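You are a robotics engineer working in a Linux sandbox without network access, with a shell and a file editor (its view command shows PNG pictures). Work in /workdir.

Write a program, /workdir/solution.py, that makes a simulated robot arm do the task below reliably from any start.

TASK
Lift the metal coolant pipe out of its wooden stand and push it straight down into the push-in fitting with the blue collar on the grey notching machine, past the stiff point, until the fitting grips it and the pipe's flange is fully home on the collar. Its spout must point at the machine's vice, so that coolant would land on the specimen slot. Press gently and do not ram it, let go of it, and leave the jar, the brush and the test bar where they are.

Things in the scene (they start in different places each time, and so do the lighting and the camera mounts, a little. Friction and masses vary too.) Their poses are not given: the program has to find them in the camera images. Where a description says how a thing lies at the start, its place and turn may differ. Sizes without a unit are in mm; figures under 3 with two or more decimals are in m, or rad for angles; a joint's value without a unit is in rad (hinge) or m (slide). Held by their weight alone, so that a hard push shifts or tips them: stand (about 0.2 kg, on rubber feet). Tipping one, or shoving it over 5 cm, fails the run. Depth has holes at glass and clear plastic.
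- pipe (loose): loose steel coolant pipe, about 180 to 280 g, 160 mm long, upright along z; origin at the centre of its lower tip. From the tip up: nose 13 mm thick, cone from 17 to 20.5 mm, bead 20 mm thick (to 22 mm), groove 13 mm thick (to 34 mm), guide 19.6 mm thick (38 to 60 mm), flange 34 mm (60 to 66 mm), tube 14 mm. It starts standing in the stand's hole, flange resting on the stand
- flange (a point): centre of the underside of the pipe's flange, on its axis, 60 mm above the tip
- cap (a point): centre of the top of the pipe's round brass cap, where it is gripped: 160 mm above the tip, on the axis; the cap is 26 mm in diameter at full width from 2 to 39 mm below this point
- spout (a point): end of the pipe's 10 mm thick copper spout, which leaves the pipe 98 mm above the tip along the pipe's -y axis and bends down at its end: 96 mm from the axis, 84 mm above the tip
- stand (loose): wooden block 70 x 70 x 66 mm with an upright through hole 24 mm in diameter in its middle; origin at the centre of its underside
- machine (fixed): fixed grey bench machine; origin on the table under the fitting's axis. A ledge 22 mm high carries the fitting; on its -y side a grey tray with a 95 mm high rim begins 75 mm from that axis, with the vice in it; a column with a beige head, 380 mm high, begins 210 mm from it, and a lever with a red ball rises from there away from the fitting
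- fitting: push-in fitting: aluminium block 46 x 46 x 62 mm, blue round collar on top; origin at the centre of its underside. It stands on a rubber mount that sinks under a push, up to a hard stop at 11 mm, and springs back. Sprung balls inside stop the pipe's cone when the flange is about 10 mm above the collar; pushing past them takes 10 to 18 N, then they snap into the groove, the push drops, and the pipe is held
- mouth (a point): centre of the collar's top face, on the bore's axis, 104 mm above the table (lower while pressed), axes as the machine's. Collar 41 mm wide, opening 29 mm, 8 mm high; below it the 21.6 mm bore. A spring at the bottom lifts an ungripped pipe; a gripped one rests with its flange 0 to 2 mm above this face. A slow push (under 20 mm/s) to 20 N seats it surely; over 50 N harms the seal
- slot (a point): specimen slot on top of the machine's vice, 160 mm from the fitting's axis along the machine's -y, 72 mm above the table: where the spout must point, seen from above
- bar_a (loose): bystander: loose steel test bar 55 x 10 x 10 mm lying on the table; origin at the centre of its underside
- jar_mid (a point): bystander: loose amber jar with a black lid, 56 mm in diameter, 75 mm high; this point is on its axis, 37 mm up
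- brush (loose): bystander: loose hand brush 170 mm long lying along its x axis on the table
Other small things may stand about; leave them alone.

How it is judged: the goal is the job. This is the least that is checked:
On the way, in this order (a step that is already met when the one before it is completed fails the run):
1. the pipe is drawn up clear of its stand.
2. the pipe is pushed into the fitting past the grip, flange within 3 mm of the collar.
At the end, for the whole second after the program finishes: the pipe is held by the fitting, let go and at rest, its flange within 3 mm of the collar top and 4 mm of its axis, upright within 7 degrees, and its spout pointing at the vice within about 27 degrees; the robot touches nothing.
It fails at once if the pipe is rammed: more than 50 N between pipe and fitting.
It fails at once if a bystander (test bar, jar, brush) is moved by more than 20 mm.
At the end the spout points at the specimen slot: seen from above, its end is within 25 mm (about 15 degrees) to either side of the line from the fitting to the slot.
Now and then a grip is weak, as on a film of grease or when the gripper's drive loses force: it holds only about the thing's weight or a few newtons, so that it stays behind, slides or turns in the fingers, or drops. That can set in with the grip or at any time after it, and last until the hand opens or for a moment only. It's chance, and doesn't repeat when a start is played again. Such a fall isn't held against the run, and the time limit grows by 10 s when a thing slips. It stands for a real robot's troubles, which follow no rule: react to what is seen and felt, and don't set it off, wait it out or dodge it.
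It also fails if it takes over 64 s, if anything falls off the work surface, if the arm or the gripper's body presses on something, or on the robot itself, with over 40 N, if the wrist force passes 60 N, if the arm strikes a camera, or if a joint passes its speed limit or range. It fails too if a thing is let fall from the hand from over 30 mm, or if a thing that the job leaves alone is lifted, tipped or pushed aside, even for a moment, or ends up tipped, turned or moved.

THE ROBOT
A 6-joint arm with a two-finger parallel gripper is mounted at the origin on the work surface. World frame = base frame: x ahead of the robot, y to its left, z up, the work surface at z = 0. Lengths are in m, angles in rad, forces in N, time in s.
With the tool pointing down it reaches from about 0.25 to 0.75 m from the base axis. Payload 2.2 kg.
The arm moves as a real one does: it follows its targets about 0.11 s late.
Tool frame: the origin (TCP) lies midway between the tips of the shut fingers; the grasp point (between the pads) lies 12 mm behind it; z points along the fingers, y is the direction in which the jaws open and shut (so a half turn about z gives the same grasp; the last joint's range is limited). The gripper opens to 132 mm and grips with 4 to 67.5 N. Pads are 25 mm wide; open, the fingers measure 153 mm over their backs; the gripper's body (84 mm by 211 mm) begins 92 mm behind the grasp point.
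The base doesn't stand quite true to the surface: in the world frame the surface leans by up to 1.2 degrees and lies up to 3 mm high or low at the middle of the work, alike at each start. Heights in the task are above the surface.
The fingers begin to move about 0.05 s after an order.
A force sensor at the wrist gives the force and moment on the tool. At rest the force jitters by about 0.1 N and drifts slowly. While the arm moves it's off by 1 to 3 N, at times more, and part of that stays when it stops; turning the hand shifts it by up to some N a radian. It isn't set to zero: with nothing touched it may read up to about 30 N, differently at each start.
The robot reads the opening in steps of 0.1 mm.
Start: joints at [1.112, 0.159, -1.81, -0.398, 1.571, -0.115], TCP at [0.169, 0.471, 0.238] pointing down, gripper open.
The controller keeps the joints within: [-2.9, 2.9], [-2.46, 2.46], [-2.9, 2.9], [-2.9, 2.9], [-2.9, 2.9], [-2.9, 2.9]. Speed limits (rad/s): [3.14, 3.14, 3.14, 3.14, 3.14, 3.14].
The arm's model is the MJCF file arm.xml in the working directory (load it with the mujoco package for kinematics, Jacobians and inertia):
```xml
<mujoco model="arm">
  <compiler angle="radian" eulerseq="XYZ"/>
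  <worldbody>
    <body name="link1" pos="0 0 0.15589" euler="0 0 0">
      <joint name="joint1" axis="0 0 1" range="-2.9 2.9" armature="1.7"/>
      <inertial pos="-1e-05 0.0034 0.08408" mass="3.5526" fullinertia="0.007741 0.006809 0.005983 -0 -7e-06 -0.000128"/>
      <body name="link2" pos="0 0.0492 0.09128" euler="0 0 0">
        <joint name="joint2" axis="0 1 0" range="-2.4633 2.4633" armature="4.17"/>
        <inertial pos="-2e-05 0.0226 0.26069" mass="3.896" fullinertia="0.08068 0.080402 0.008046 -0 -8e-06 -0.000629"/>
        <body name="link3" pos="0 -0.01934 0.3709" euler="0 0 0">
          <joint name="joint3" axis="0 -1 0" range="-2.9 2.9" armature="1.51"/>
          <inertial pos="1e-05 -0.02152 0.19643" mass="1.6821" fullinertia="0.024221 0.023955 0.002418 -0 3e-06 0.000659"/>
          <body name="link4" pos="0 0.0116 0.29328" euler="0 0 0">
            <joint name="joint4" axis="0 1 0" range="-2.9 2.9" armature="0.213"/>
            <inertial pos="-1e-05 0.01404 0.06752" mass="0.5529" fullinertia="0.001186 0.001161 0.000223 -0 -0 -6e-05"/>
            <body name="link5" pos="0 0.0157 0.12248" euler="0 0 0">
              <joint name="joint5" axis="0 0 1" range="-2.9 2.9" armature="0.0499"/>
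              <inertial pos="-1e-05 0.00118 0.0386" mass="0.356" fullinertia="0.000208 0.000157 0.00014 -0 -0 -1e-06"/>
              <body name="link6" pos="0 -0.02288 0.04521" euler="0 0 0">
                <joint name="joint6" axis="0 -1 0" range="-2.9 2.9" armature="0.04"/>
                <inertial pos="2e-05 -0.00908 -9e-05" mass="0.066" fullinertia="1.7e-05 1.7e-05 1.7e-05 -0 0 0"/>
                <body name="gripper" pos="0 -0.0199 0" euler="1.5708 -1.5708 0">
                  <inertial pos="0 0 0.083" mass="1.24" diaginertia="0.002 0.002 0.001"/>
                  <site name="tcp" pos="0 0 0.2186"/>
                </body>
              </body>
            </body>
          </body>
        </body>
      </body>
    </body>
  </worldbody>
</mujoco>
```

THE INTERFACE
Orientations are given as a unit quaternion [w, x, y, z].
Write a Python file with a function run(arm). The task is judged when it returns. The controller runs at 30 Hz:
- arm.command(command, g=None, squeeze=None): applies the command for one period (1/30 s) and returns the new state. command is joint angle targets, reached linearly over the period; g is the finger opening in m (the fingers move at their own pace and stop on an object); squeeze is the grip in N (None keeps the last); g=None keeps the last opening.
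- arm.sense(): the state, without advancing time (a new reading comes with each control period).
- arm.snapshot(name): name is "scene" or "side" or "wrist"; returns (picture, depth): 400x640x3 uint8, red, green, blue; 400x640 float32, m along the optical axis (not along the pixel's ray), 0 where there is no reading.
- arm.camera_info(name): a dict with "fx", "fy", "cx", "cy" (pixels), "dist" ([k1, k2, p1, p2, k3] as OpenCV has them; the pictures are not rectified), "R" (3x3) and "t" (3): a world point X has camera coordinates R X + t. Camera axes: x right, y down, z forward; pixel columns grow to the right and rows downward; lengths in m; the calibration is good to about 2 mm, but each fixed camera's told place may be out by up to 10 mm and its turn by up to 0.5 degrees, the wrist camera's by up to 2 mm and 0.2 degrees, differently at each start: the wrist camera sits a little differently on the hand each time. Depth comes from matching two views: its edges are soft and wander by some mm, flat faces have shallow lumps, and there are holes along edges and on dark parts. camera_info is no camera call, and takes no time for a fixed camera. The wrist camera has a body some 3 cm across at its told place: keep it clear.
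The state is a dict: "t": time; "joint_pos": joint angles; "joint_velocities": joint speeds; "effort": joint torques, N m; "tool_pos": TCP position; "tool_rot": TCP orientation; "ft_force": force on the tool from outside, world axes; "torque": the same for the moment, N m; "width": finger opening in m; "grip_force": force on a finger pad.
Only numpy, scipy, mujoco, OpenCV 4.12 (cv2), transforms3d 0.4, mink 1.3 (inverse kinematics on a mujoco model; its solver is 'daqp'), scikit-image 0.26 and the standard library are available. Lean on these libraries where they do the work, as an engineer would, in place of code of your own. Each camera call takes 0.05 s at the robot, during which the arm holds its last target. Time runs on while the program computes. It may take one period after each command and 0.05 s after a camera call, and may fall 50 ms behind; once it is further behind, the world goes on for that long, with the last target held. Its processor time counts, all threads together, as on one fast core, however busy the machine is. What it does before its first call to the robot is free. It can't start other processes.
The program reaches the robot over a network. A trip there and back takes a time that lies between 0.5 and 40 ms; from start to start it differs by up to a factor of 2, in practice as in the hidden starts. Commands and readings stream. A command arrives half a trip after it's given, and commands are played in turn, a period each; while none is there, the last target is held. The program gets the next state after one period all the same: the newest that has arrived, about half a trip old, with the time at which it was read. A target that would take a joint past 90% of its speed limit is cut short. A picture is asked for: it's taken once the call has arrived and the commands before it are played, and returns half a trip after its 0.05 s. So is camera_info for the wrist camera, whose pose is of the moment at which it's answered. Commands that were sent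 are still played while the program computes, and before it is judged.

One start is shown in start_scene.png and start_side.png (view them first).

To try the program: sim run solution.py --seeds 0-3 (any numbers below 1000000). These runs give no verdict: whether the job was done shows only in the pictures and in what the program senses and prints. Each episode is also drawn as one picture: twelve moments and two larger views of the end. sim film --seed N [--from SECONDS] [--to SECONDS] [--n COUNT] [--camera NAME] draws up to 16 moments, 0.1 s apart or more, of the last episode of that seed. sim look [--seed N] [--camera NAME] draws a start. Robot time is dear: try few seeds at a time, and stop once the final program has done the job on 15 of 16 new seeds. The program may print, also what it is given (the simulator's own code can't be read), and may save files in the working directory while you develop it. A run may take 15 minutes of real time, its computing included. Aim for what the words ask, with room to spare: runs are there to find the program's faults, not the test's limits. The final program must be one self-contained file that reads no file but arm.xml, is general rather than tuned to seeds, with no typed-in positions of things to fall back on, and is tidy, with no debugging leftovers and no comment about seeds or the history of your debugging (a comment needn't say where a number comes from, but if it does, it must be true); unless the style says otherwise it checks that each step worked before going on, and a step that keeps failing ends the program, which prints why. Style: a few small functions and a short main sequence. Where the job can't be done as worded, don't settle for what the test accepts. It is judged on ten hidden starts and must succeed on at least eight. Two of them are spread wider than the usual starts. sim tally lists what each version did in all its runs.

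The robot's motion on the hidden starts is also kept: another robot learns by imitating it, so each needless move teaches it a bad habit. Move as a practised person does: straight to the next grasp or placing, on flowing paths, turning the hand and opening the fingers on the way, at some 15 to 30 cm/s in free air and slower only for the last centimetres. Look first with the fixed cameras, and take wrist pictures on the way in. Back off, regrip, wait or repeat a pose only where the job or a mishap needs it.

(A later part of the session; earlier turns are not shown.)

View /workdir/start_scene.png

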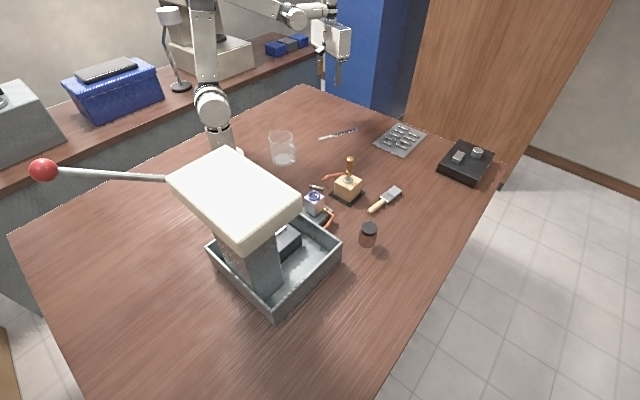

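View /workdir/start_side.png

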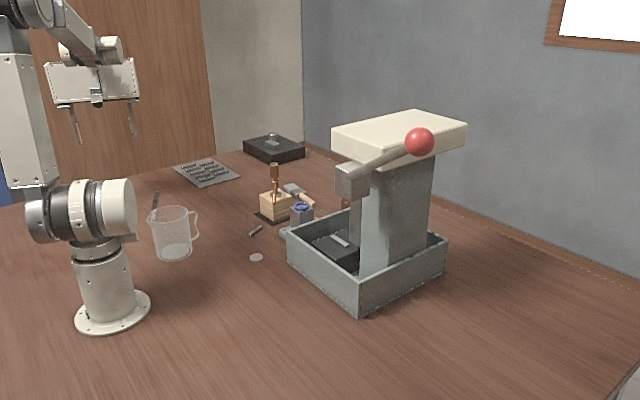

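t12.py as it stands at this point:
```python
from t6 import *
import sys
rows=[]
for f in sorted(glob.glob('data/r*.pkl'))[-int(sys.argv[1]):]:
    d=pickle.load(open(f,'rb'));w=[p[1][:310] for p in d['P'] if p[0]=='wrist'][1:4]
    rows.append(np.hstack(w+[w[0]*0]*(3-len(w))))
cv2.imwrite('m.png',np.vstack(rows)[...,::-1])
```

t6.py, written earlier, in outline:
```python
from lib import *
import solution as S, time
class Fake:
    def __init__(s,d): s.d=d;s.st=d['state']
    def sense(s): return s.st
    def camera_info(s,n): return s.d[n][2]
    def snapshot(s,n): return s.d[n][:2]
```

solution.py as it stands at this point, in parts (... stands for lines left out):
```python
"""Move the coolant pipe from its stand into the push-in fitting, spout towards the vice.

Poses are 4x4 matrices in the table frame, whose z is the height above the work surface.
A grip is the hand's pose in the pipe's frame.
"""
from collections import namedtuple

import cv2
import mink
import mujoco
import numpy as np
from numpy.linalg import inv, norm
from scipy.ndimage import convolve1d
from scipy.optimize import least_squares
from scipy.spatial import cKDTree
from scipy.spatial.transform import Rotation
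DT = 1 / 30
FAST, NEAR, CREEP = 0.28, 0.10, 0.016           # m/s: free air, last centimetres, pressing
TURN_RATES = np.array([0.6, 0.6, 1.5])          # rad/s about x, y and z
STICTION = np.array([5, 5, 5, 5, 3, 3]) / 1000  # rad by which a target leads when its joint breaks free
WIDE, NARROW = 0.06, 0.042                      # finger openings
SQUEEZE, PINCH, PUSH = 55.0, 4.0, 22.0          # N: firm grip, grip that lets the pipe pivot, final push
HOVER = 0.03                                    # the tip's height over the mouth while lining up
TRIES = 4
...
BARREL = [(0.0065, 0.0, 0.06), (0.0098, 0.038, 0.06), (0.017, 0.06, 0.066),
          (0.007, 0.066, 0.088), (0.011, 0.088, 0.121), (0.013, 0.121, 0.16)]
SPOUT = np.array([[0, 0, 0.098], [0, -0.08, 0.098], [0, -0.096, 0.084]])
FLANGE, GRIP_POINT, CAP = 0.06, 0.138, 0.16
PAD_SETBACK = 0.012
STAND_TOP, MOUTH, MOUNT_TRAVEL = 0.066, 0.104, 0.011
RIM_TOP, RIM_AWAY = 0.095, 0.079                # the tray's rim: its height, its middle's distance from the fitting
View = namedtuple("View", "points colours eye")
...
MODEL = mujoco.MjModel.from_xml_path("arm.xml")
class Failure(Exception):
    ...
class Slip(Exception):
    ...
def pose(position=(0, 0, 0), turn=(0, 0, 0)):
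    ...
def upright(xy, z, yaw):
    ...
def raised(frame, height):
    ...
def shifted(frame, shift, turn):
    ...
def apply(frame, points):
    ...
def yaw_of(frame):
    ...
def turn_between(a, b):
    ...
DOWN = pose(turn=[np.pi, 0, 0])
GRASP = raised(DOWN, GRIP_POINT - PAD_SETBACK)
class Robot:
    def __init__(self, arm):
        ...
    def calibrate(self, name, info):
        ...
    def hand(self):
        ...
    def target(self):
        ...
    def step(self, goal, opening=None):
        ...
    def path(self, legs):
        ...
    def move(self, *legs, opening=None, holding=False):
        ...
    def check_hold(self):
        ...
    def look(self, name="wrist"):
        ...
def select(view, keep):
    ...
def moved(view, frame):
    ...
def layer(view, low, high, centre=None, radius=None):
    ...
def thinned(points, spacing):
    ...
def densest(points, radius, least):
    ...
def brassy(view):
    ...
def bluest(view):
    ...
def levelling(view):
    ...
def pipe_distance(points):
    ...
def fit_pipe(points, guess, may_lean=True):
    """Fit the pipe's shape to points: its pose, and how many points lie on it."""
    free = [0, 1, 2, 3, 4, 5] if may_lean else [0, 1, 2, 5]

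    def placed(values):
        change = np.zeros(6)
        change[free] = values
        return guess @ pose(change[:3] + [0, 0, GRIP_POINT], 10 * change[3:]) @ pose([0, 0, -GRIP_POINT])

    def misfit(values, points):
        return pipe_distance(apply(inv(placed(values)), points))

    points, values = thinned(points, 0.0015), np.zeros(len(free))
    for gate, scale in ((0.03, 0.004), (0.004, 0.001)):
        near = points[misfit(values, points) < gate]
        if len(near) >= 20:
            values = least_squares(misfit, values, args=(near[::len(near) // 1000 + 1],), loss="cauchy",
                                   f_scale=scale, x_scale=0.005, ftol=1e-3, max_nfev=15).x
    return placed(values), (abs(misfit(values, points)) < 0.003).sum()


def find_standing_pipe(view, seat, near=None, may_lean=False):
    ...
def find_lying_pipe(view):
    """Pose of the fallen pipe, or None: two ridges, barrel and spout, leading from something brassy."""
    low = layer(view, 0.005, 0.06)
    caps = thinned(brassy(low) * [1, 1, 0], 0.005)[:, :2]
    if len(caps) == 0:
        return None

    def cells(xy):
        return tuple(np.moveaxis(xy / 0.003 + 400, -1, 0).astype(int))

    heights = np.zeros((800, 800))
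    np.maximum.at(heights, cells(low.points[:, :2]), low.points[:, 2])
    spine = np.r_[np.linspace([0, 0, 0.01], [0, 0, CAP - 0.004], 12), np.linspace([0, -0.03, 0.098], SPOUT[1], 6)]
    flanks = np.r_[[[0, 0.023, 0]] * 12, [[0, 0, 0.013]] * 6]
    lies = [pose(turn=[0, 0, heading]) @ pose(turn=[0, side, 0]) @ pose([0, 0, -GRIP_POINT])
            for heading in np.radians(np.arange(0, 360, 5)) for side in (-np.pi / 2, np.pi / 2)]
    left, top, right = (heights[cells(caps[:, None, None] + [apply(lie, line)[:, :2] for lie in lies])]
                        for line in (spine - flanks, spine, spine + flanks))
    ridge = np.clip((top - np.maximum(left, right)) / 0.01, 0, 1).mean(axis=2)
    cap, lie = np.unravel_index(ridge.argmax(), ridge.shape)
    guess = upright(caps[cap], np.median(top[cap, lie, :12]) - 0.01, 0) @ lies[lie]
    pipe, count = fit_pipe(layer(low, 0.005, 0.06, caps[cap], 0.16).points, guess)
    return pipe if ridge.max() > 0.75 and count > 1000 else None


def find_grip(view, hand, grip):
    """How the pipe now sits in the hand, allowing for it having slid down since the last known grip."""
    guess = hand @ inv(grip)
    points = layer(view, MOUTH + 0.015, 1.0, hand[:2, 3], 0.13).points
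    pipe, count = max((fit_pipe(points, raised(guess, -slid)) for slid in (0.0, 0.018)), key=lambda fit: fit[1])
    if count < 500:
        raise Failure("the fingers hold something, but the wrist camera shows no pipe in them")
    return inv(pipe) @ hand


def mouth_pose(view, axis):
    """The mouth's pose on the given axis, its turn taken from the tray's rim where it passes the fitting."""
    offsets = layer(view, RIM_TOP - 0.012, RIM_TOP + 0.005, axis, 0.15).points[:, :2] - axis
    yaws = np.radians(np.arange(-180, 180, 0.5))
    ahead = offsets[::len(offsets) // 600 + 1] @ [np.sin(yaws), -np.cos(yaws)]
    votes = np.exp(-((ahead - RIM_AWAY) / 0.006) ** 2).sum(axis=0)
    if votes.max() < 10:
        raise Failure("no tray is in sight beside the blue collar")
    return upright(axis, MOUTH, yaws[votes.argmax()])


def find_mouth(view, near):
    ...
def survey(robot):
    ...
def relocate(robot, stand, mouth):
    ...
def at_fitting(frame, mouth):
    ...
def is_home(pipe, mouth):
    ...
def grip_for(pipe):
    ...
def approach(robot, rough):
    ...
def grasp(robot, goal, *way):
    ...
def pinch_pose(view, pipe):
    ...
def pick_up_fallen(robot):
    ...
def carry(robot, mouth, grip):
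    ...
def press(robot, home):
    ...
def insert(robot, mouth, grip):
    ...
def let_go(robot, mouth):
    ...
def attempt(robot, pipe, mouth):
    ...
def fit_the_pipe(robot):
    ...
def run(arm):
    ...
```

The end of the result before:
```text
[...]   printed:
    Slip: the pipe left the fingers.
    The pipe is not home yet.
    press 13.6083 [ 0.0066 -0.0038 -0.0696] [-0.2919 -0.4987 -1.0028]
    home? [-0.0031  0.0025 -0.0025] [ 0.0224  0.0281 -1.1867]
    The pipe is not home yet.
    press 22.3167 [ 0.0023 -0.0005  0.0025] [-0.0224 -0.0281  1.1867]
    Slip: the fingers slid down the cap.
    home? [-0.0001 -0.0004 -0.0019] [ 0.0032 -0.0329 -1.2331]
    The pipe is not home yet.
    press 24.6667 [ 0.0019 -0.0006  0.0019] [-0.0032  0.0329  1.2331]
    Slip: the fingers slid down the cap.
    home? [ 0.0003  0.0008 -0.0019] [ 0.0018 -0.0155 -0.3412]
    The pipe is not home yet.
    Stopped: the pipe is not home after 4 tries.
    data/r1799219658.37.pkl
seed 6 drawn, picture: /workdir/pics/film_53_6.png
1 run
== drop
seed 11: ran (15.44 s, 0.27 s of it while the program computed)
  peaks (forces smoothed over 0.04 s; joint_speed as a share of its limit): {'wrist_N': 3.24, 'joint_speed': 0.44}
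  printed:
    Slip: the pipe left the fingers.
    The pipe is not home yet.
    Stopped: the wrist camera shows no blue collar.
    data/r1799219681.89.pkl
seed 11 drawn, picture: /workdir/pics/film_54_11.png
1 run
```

```bash
cd /workdir; python t12.py 4; python - <<'E'
from t6 import *
d=pickle.load(open(sorted(glob.glob('data/r*.pkl'))[-2],'rb'));L=d['L']
for s in L[::2]:
    if 21.5<s['t']<27: print(round(s['t'],2),s['tool_pos']*1e3,s['ft_force']-L[0]['ft_force'],s['torque']-L[0]['torque'],round(s['width'],4),round(s['grip_force'],1),s['joint_pos'][5].round(2))
E
```

View /workdir/m.png

```text
21.52 [525.48 -28.63 213.88] [ 0.43 -0.57  0.34] [ 0.15  0.21 -0.89] 0.042 0.0 1.07
21.58 [525.46 -28.38 212.07] [-0.1  -1.72  0.63] [ 0.11  0.19 -0.89] 0.042 0.0 1.07
21.65 [525.55 -28.35 208.61] [-0.84 -1.2   0.78] [ 0.05  0.2  -0.88] 0.042 0.0 1.07
21.72 [525.47 -28.4  203.4 ] [-0.87 -0.75  1.07] [ 0.03  0.19 -0.87] 0.042 0.0 1.06
21.78 [525.46 -28.43 196.62] [ 0.37 -1.04  0.83] [ 0.03  0.13 -0.87] 0.042 0.0 1.06
21.85 [524.9  -28.29 188.66] [ 0.1  -0.46  1.17] [ 0.03  0.15 -0.89] 0.042 0.0 1.06
21.92 [524.23 -28.13 180.87] [-0.41  0.22  0.32] [ 0.03  0.17 -0.87] 0.042 0.0 1.06
21.98 [523.99 -28.09 174.34] [ 0.21 -0.4  -0.48] [ 0.02  0.15 -0.88] 0.042 0.0 1.06
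22.05 [523.87 -28.11 169.35] [-0.4  -0.98 -0.46] [ 0.03  0.16 -0.88] 0.042 0.0 1.06
22.12 [523.82 -28.17 166.36] [-0.73 -1.12 -0.53] [ 0.02  0.17 -0.88] 0.042 0.0 1.06
22.18 [524.02 -28.26 165.33] [-0.19 -0.83  0.15] [ 0.03  0.16 -0.88] 0.042 0.0 1.06
22.25 [524.35 -28.36 165.4 ] [-0.23 -0.85  0.52] [ 0.03  0.17 -0.88] 0.0374 0.0 1.06
22.32 [524.7  -28.23 165.61] [ 1.92  0.92 -1.46] [ 0.44 -0.73 -0.89] 0.0251 55.0 1.06
22.38 [524.91 -28.22 165.73] [ 1.18 -0.31 -0.02] [ 0.19 -0.31 -0.88] 0.0251 54.9 1.06
22.45 [524.89 -28.27 165.73] [-0.23 -0.6   0.34] [ 0.07  0.11 -0.87] 0.0254 15.2 1.06
22.52 [524.87 -28.28 165.71] [-0.37 -0.77  0.47] [ 0.01  0.15 -0.88] 0.0365 0.0 1.06
22.58 [524.86 -28.27 165.7 ] [-0.59 -0.83  0.08] [ 0.02  0.16 -0.88] 0.0522 0.0 1.06
22.65 [524.85 -28.26 165.7 ] [-0.26 -0.58  0.11] [ 0.03  0.13 -0.88] 0.0581 0.0 1.06
22.72 [523.62 -28.06 165.08] [-0.87 -0.14 -1.34] [ 0.02  0.18 -0.88] 0.0595 0.0 1.06
22.78 [523.06 -27.95 166.99] [-0.03 -0.77 -0.58] [ 0.02  0.17 -0.89] 0.0599 0.0 1.06
22.85 [523.6  -28.05 172.47] [-0.01 -0.84 -1.3 ] [ 0.01  0.13 -0.87] 0.06 0.0 1.06
22.92 [524.15 -28.14 180.46] [-0.13 -0.27 -0.08] [ 0.01  0.14 -0.86] 0.06 0.0 1.06
22.98 [524.31 -28.17 189.46] [-0.43  0.14  0.33] [ 0.02  0.15 -0.88] 0.06 0.0 1.06
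23.05 [524.26 -28.16 198.9 ] [-0.81 -0.88  0.5 ] [ 0.03  0.14 -0.89] 0.06 0.0 1.06
23.12 [524.23 -28.15 208.42] [-0.98 -0.53 -0.17] [ 0.02  0.15 -0.87] 0.06 0.0 1.06
23.18 [524.33 -28.17 217.42] [-0.82 -1.56  0.2 ] [ 0.02  0.16 -0.87] 0.06 0.0 1.06
23.25 [524.56 -28.21 224.73] [-0.26 -1.    0.6 ] [ 0.02  0.16 -0.88] 0.06 0.0 1.06
23.32 [524.64 -28.23 229.4 ] [-0.31 -1.02  0.65] [ 0.02  0.14 -0.87] 0.06 0.0 1.06
23.53 [523.98 -28.24 232.02] [-0.41 -0.93 -0.05] [ 0.03  0.15 -0.87] 0.06 0.0 1.06
23.6 [523.97 -28.39 232.13] [-0.25 -0.93  0.49] [ 0.05  0.15 -0.88] 0.0554 0.0 1.06
23.67 [524.17 -29.23 232.26] [-0.31 -1.75  0.15] [-0.03  0.16 -0.87] 0.0456 0.0 1.06
23.73 [525.15 -29.49 231.81] [-0.5  -1.36  0.9 ] [ 0.03  0.13 -0.87] 0.0428 0.0 1.07
23.8 [525.34 -29.39 228.89] [-0.26 -0.46  1.17] [ 0.06  0.17 -0.86] 0.0422 0.0 1.08
23.87 [525.17 -29.41 224.02] [-0.72 -0.32  0.99] [ 0.07  0.17 -0.85] 0.0421 0.0 1.09
23.93 [525.1  -29.44 218.34] [ 0.03 -0.8   0.01] [ 0.09  0.18 -0.83] 0.042 0.0 1.11
24.0 [525.02 -29.42 212.21] [ 0.3   0.01 -0.37] [ 0.13  0.23 -0.85] 0.042 0.0 1.12
24.07 [525.05 -29.43 206.  ] [-0.17 -0.72  0.93] [ 0.14  0.23 -0.82] 0.042 0.0 1.12
24.13 [525.23 -29.57 199.8 ] [-0.07 -0.99  0.51] [ 0.13  0.22 -0.83] 0.042 0.0 1.13
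24.2 [525.49 -29.77 193.57] [-0.37 -1.08  0.14] [ 0.15  0.22 -0.83] 0.042 0.0 1.13
24.27 [525.7  -29.83 187.28] [ 0.03 -0.9  -0.21] [ 0.12  0.19 -0.82] 0.042 0.0 1.13
24.33 [525.75 -29.84 181.14] [-0.5  -1.29  0.33] [ 0.13  0.22 -0.83] 0.042 0.0 1.13
24.4 [525.65 -29.82 175.55] [ 0.07 -1.    0.36] [ 0.13  0.22 -0.81] 0.042 0.0 1.13
24.47 [525.23 -29.75 170.97] [-0.63 -0.99 -0.74] [ 0.13  0.22 -0.83] 0.042 0.0 1.13
24.53 [524.94 -29.7  168.33] [-0.47 -0.74 -0.15] [ 0.13  0.21 -0.83] 0.042 0.0 1.13
24.6 [525.01 -29.72 167.39] [-0.21 -0.93 -0.32] [ 0.13  0.19 -0.84] 0.0374 0.0 1.13
24.67 [525.23 -29.71 167.26] [-0.25  0.13 -0.88] [ 0.31  0.04 -0.82] 0.025 55.1 1.13
24.73 [525.35 -29.44 167.22] [-0.41 -1.07  0.5 ] [ 0.04  0.19 -0.84] 0.025 55.0 1.13
24.8 [525.35 -29.22 167.12] [-0.62 -1.51  0.6 ] [-0.05  0.21 -0.83] 0.025 55.0 1.13
24.87 [525.34 -29.21 167.02] [ 0.16 -1.62  0.25] [-0.04  0.14 -0.85] 0.025 55.0 1.12
24.93 [525.39 -28.76 166.88] [ 0.24 -2.61  0.92] [-0.26  0.27 -0.88] 0.025 55.0 1.1
25.0 [525.24 -28.26 166.63] [ 1.4  -3.05  0.55] [-0.35 -0.27 -0.92] 0.025 55.0 1.05
25.07 [525.4  -28.01 166.66] [ 1.94 -2.11  0.85] [-0.51 -0.3  -0.96] 0.025 55.0 0.98
25.13 [525.56 -27.76 166.66] [ 2.12 -2.22  1.34] [-0.58 -0.36 -1.  ] 0.025 55.0 0.89
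25.2 [525.69 -27.49 166.6 ] [ 2.21 -1.86  1.12] [-0.63 -0.44 -1.04] 0.025 55.0 0.79
25.27 [525.8  -27.33 166.53] [ 2.56 -3.99  1.37] [-0.77 -0.44 -1.1 ] 0.025 55.0 0.69
25.33 [525.92 -27.21 166.47] [ 2.2  -4.43  2.28] [-0.89 -0.49 -1.11] 0.025 55.0 0.59
25.4 [526.07 -27.13 166.44] [ 2.17 -4.05  0.84] [-0.98 -0.52 -1.13] 0.025 55.0 0.49
25.47 [526.21 -27.09 166.39] [ 2.77 -4.3   1.84] [-1.1  -0.53 -1.13] 0.025 55.0 0.39
25.53 [526.35 -27.1  166.36] [ 3.74 -5.17  0.63] [-1.16 -0.62 -1.12] 0.025 55.0 0.29
25.6 [526.16 -26.05 165.92] [ 0.35  0.14 -0.03] [ 0.19  0.1  -1.09] 0.0296 0.0 0.22
25.67 [525.36 -25.89 165.07] [ 0.21 -0.86 -0.14] [ 0.02  0.16 -1.1 ] 0.0446 0.0 0.19
25.73 [525.08 -25.86 164.81] [-0.43 -0.84 -0.16] [-0.02  0.18 -1.1 ] 0.0561 0.0 0.18
25.8 [525.26 -25.93 165.14] [0.06 0.07 0.05] [ 0.04  0.15 -1.09] 0.059 0.0 0.18
25.87 [525.43 -26.54 166.21] [ 0.2  -0.84 -0.5 ] [ 0.01  0.15 -1.1 ] 0.0597 0.0 0.18
25.93 [525.4  -27.21 169.6 ] [ 0.08 -0.95 -1.57] [-0.    0.14 -1.1 ] 0.06 0.0 0.18
26.0 [525.56 -27.72 176.04] [ 0.26 -1.17 -0.46] [-0.    0.12 -1.1 ] 0.06 0.0 0.17
26.07 [525.89 -27.9  184.59] [-0.65 -0.71  0.46] [ 0.02  0.14 -1.1 ] 0.06 0.0 0.17
26.13 [526.09 -27.92 194.06] [-0.27 -0.81  0.22] [ 0.01  0.14 -1.08] 0.06 0.0 0.17
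26.2 [526.19 -27.94 203.79] [ 0.29 -0.3   0.51] [ 0.02  0.15 -1.1 ] 0.06 0.0 0.17
26.27 [526.31 -27.96 213.28] [ 1.04 -1.6   0.  ] [ 0.    0.14 -1.09] 0.06 0.0 0.17
26.33 [526.56 -28.   221.63] [ 0.32 -0.1  -0.16] [ 0.    0.15 -1.09] 0.06 0.0 0.17
26.4 [526.78 -28.04 227.6 ] [ 0.11 -0.38 -0.05] [ 0.01  0.14 -1.1 ] 0.06 0.0 0.17
```

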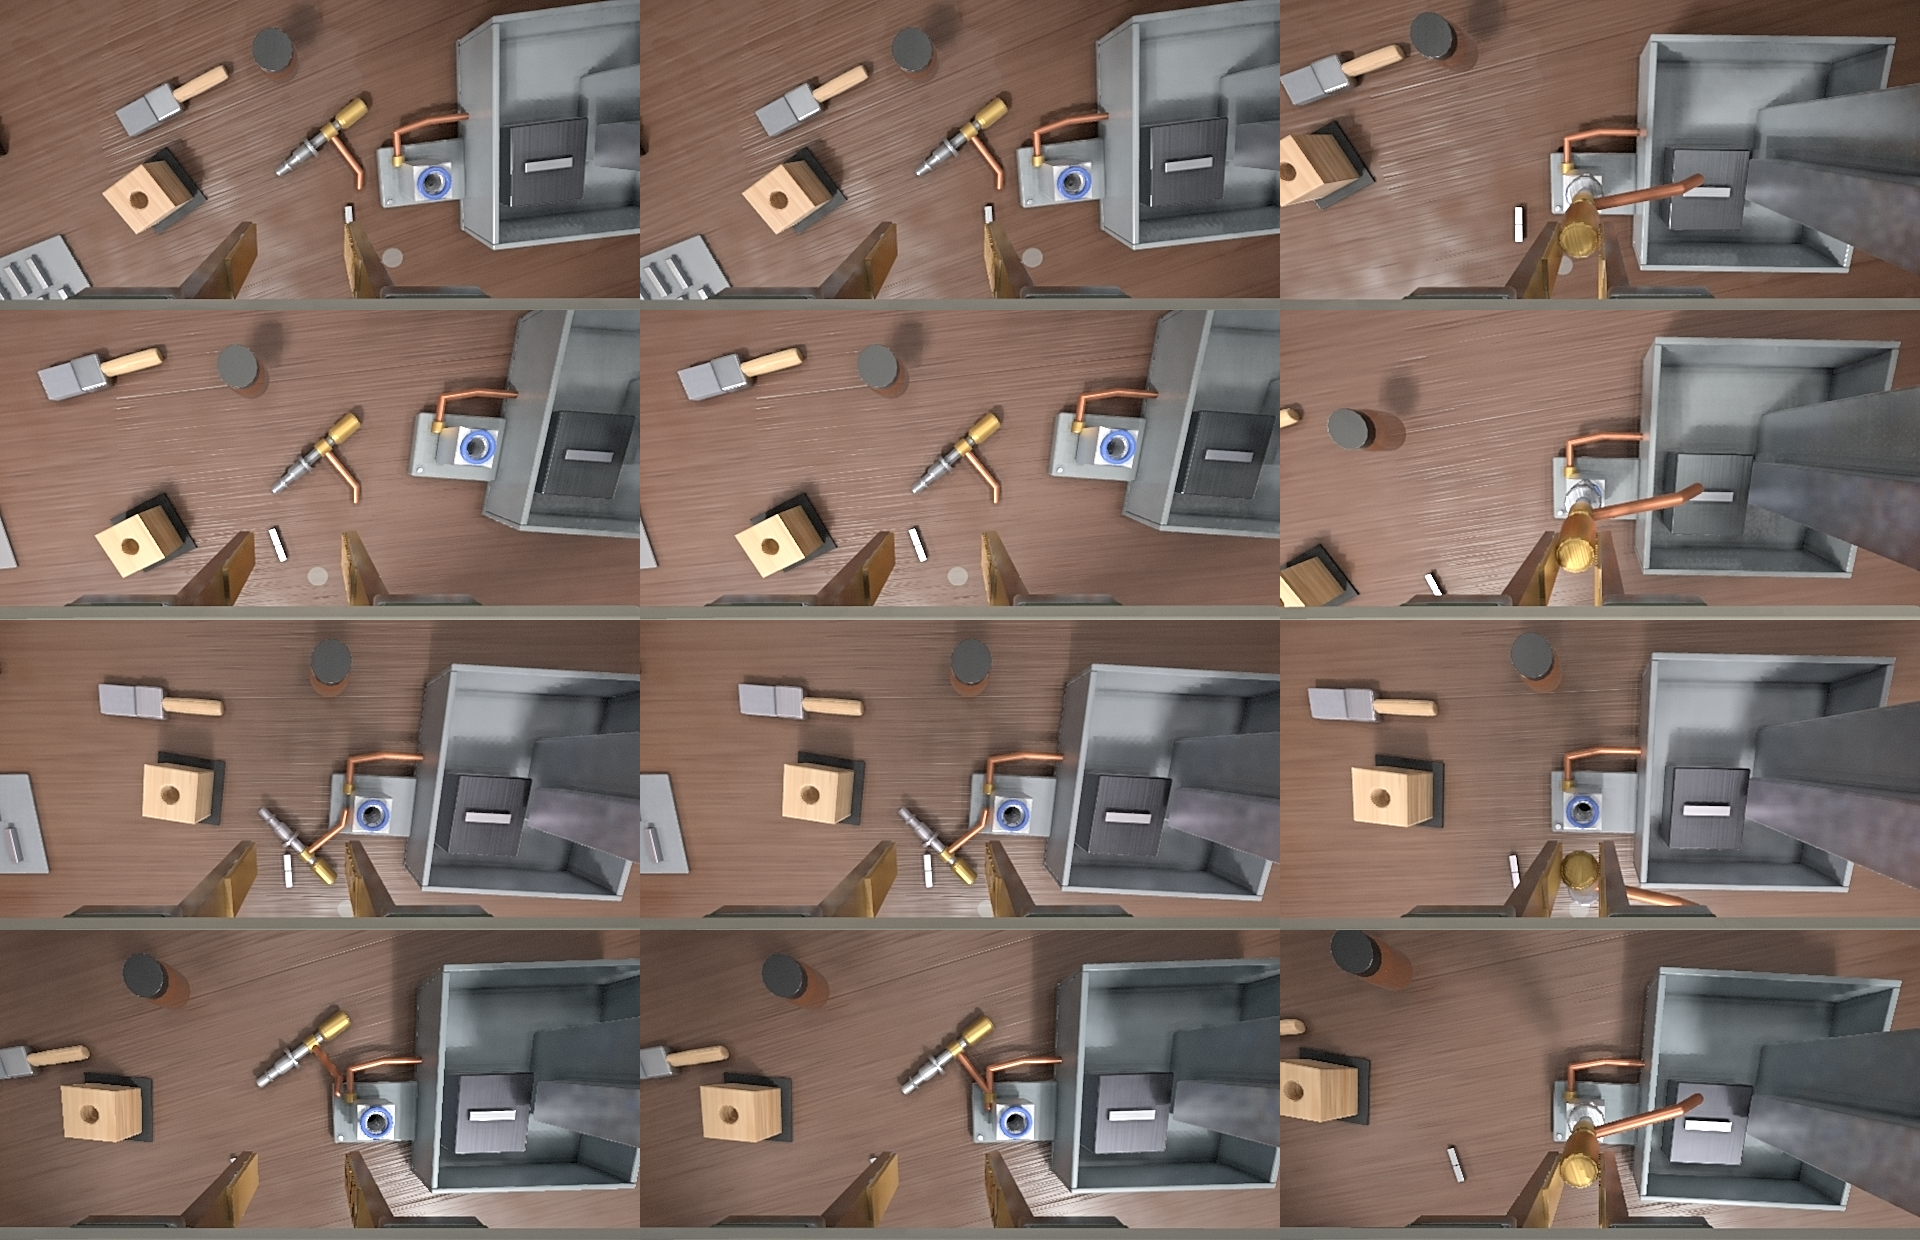

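```bash
cd /workdir; python - <<'E'
s=open('solution.py').read()
def rep(a,b):
    global s
    assert a in s,a
    s=s.replace(a,b)
a=s.index("def find_grip");b=s.index("def mouth_pose")
s=s[:a]+'''def find_grip(view, hand, grip):
    """How the pipe now sits in the hand; it may have slid or swung since the last known grip."""
    points = layer(view, MOUTH + 0.015, 1.0, hand[:2, 3], 0.13).points
    fits = []
    for slid, swung in product((0, 0.018), (0, 0.3, -0.3, 0.6, -0.6)):
        fits.append(fit_pipe(points, hand @ pose([0, 0, slid], [0, swung, 0]) @ inv(grip)))
        pipe, count, share = fits[-1]
        if share > 0.8 and count > 1000:
            break
    pipe, count, _ = max(fits, key=lambda fit: fit[1])
    print('grip', [(f[1], round(f[2], 2)) for f in fits])  # DBG
    if count < 500:
        raise Failure("the fingers hold something, but the wrist camera shows no pipe in them")
    return inv(pipe) @ hand


'''+s[b:]
rep("    return placed(values), (abs(misfit(values, points)) < 0.003).sum()\n","    on = abs(misfit(values, points)) < 0.003\n    return placed(values), on.sum(), on.mean()\n")
rep("pipe, count = fit_pipe(layer(low","pipe, count, _ = fit_pipe(layer(low")
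rep("from collections import namedtuple\n","from collections import namedtuple\nfrom itertools import product\n")
open('solution.py','w').write(s)
E
cat > t15.py <<'E'
from t6 import *
import sys
np.set_printoptions(precision=3)
def replay(f):
    d=pickle.load(open(f,'rb'));a=Fake({'state':d['s0'],**{n:(None,None,d['info'][n]) for n in d['info']}});r=S.Robot(a);first=True
    for n,im,dep,s0,s1 in d['P']:
        if n!='wrist':continue
        r.state=s0;a.st=s1;a.d['wrist']=(im,dep,None);v=r.look()
        if first: r.table=S.levelling(v);v=S.moved(v,r.table);first=False
        yield r,v,im,d['info']['wrist']
if __name__=='__main__':
 from t13 import draw
 ims=[]
 for f in sorted(glob.glob('data/r*.pkl')):
  for r,v,im,c in replay(f):
    if r.state['width']<0.03:
        h=v.eye@np.linalg.inv(r.mounts['wrist']);t=time.time();g=S.find_grip(v,h,S.GRASP)
        tb=S.turn_between(S.GRASP,g)
        print('   ',f[-10:],g[:3,3],tb,len(S.bluest(S.layer(v,.079,.112,h[:2,3],.06))),round(time.time()-t,2))
        if np.linalg.norm(tb)>0.05 or g[2,3]>0.135: ims.append(cv2.resize(draw(im,v,c,h@np.linalg.inv(g))[150:310,240:460],None,fx=2,fy=2))
 ims+=[ims[0]*0]*(-len(ims)%4)
 cv2.imwrite('m.png',np.vstack([np.hstack(ims[i:i+4]) for i in range(0,len(ims),4)])[...,::-1])
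E
OMP_NUM_THREADS=1 python t15.py | sed 's/np.int64//g;s/np.float64//g'
```

View /workdir/m.png

```text
grip [((1859), (0.88))]
    279.24.pkl [0.001 0.    0.126] [-0.009  0.002 -0.002] 307 0.02
grip [((1854), (0.86))]
    280.44.pkl [ 0.001 -0.002  0.127] [0.007 0.007 0.002] 349 0.03
grip [((1851), (0.86))]
    428.20.pkl [ 0.    -0.     0.127] [0.001 0.003 0.004] 307 0.03
grip [((1778), (0.86))]
    429.52.pkl [-0.    -0.     0.127] [-0.002  0.006  0.001] 301 0.02
grip [((1828), (0.87))]
    431.29.pkl [0.    0.    0.127] [-0.005  0.005  0.004] 299 0.02
grip [((1896), (0.86))]
    431.58.pkl [ 0.    -0.     0.126] [-0.006  0.006  0.001] 284 0.02
grip [((1846), (0.87))]
    452.01.pkl [-0.    -0.     0.126] [-0.002  0.005  0.009] 305 0.02
grip [((1849), (0.86))]
    453.26.pkl [ 0.    -0.001  0.126] [0.002 0.009 0.003] 252 0.02
grip [((1855), (0.86))]
    455.60.pkl [ 0.    -0.001  0.126] [-0.     0.009  0.002] 271 0.02
grip [((1827), (0.86))]
    458.20.pkl [-0.     0.     0.126] [-0.007  0.002  0.004] 290 0.02
grip [((1861), (0.83))]
    526.22.pkl [-0.    -0.002  0.126] [ 0.008 -0.     0.   ] 306 0.02
grip [((1889), (0.86))]
    559.59.pkl [-0.001  0.     0.126] [-0.001  0.007  0.001] 286 0.03
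grip [((1712), (0.86))]
    583.08.pkl [-0.001 -0.     0.153] [-0.018  0.013  0.001] 214 0.04
grip [((1860), (0.87))]
    614.24.pkl [0.    0.001 0.126] [-0.011 -0.001  0.008] 269 0.02
grip [((1850), (0.87))]
    665.98.pkl [0.    0.    0.129] [-0.005 -0.001  0.017] 321 0.02
grip [((1857), (0.85))]
    873.97.pkl [ 0.    -0.     0.126] [-0.003  0.004 -0.009] 289 0.02
grip [((1836), (0.85))]
    873.98.pkl [-0.    -0.     0.126] [-0.005  0.005  0.003] 278 0.02
grip [((1871), (0.86))]
    874.72.pkl [0.    0.    0.126] [-0.003  0.001  0.008] 295 0.02
grip [((1828), (0.88))]
    874.98.pkl [ 0.    -0.     0.126] [-0.003  0.005  0.009] 317 0.02
grip [((1863), (0.86))]
    892.17.pkl [ 0.    -0.002  0.126] [0.013 0.003 0.001] 261 0.02
grip [((1869), (0.87))]
    892.96.pkl [ 0.    -0.002  0.127] [ 0.011  0.003 -0.003] 265 0.02
grip [((1907), (0.88))]
    893.84.pkl [-0.    -0.001  0.126] [-0.001 -0.001  0.   ] 235 0.02
grip [((1818), (0.86))]
    894.89.pkl [0.001 0.001 0.126] [-0.012  0.006  0.001] 339 0.02
grip [((1797), (0.86))]
    910.57.pkl [ 0.    -0.001  0.126] [ 0.003  0.004 -0.002] 318 0.02
grip [((1868), (0.88))]
    911.54.pkl [-0.    -0.     0.126] [-0.006 -0.001 -0.005] 270 0.02
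grip [((1815), (0.86))]
    913.71.pkl [-0.001  0.001  0.126] [-0.002  0.008  0.012] 318 0.02
grip [((1820), (0.84))]
    913.76.pkl [ 0.    -0.001  0.126] [-0.003  0.01   0.01 ] 282 0.02
grip [((1109), (0.87))]
    213.24.pkl [-0.003  0.     0.136] [-0.043 -0.441 -0.239] 439 0.04
grip [((1143), (0.81))]
    213.24.pkl [-0.003  0.     0.135] [-0.044 -0.459 -0.252] 129 0.03
grip [((1109), (0.84))]
    213.24.pkl [-0.003  0.     0.135] [-0.047 -0.46  -0.251] 129 0.04
grip [((1058), (0.82))]
    213.24.pkl [-0.003  0.     0.135] [-0.045 -0.414 -0.218] 137 0.05
grip [((1381), (0.87))]
    324.42.pkl [ 0.003 -0.001  0.133] [-0.061 -0.552 -0.222] 432 0.03
grip [((1390), (0.83))]
    324.42.pkl [ 0.003 -0.001  0.133] [-0.064 -0.559 -0.223] 170 0.04
grip [((1381), (0.85))]
    324.42.pkl [ 0.003 -0.001  0.133] [-0.065 -0.554 -0.22 ] 159 0.03
grip [((1363), (0.87))]
    362.99.pkl [ 0.001 -0.001  0.142] [-0.063 -0.587 -0.214] 496 0.03
grip [((1268), (0.84))]
    397.40.pkl [ 0.001 -0.002  0.132] [-0.056 -0.521 -0.22 ] 435 0.03
grip [((2093), (0.87))]
    605.96.pkl [-0.006  0.002  0.138] [ 0.001  0.116 -0.203] 0 0.03
grip [((2187), (0.88))]
    623.52.pkl [-0.006 -0.001  0.135] [ 0.011  0.162 -0.201] 14 0.03
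grip [((735), (0.56)), ((495), (0.38)), ((1084), (0.82))]
    658.37.pkl [0.011 0.003 0.147] [ 0.051 -0.576  0.2  ] 421 0.12
grip [((2096), (0.86))]
    681.89.pkl [-0.005  0.002  0.14 ] [ 0.024  0.142 -0.284] 0 0.03
```

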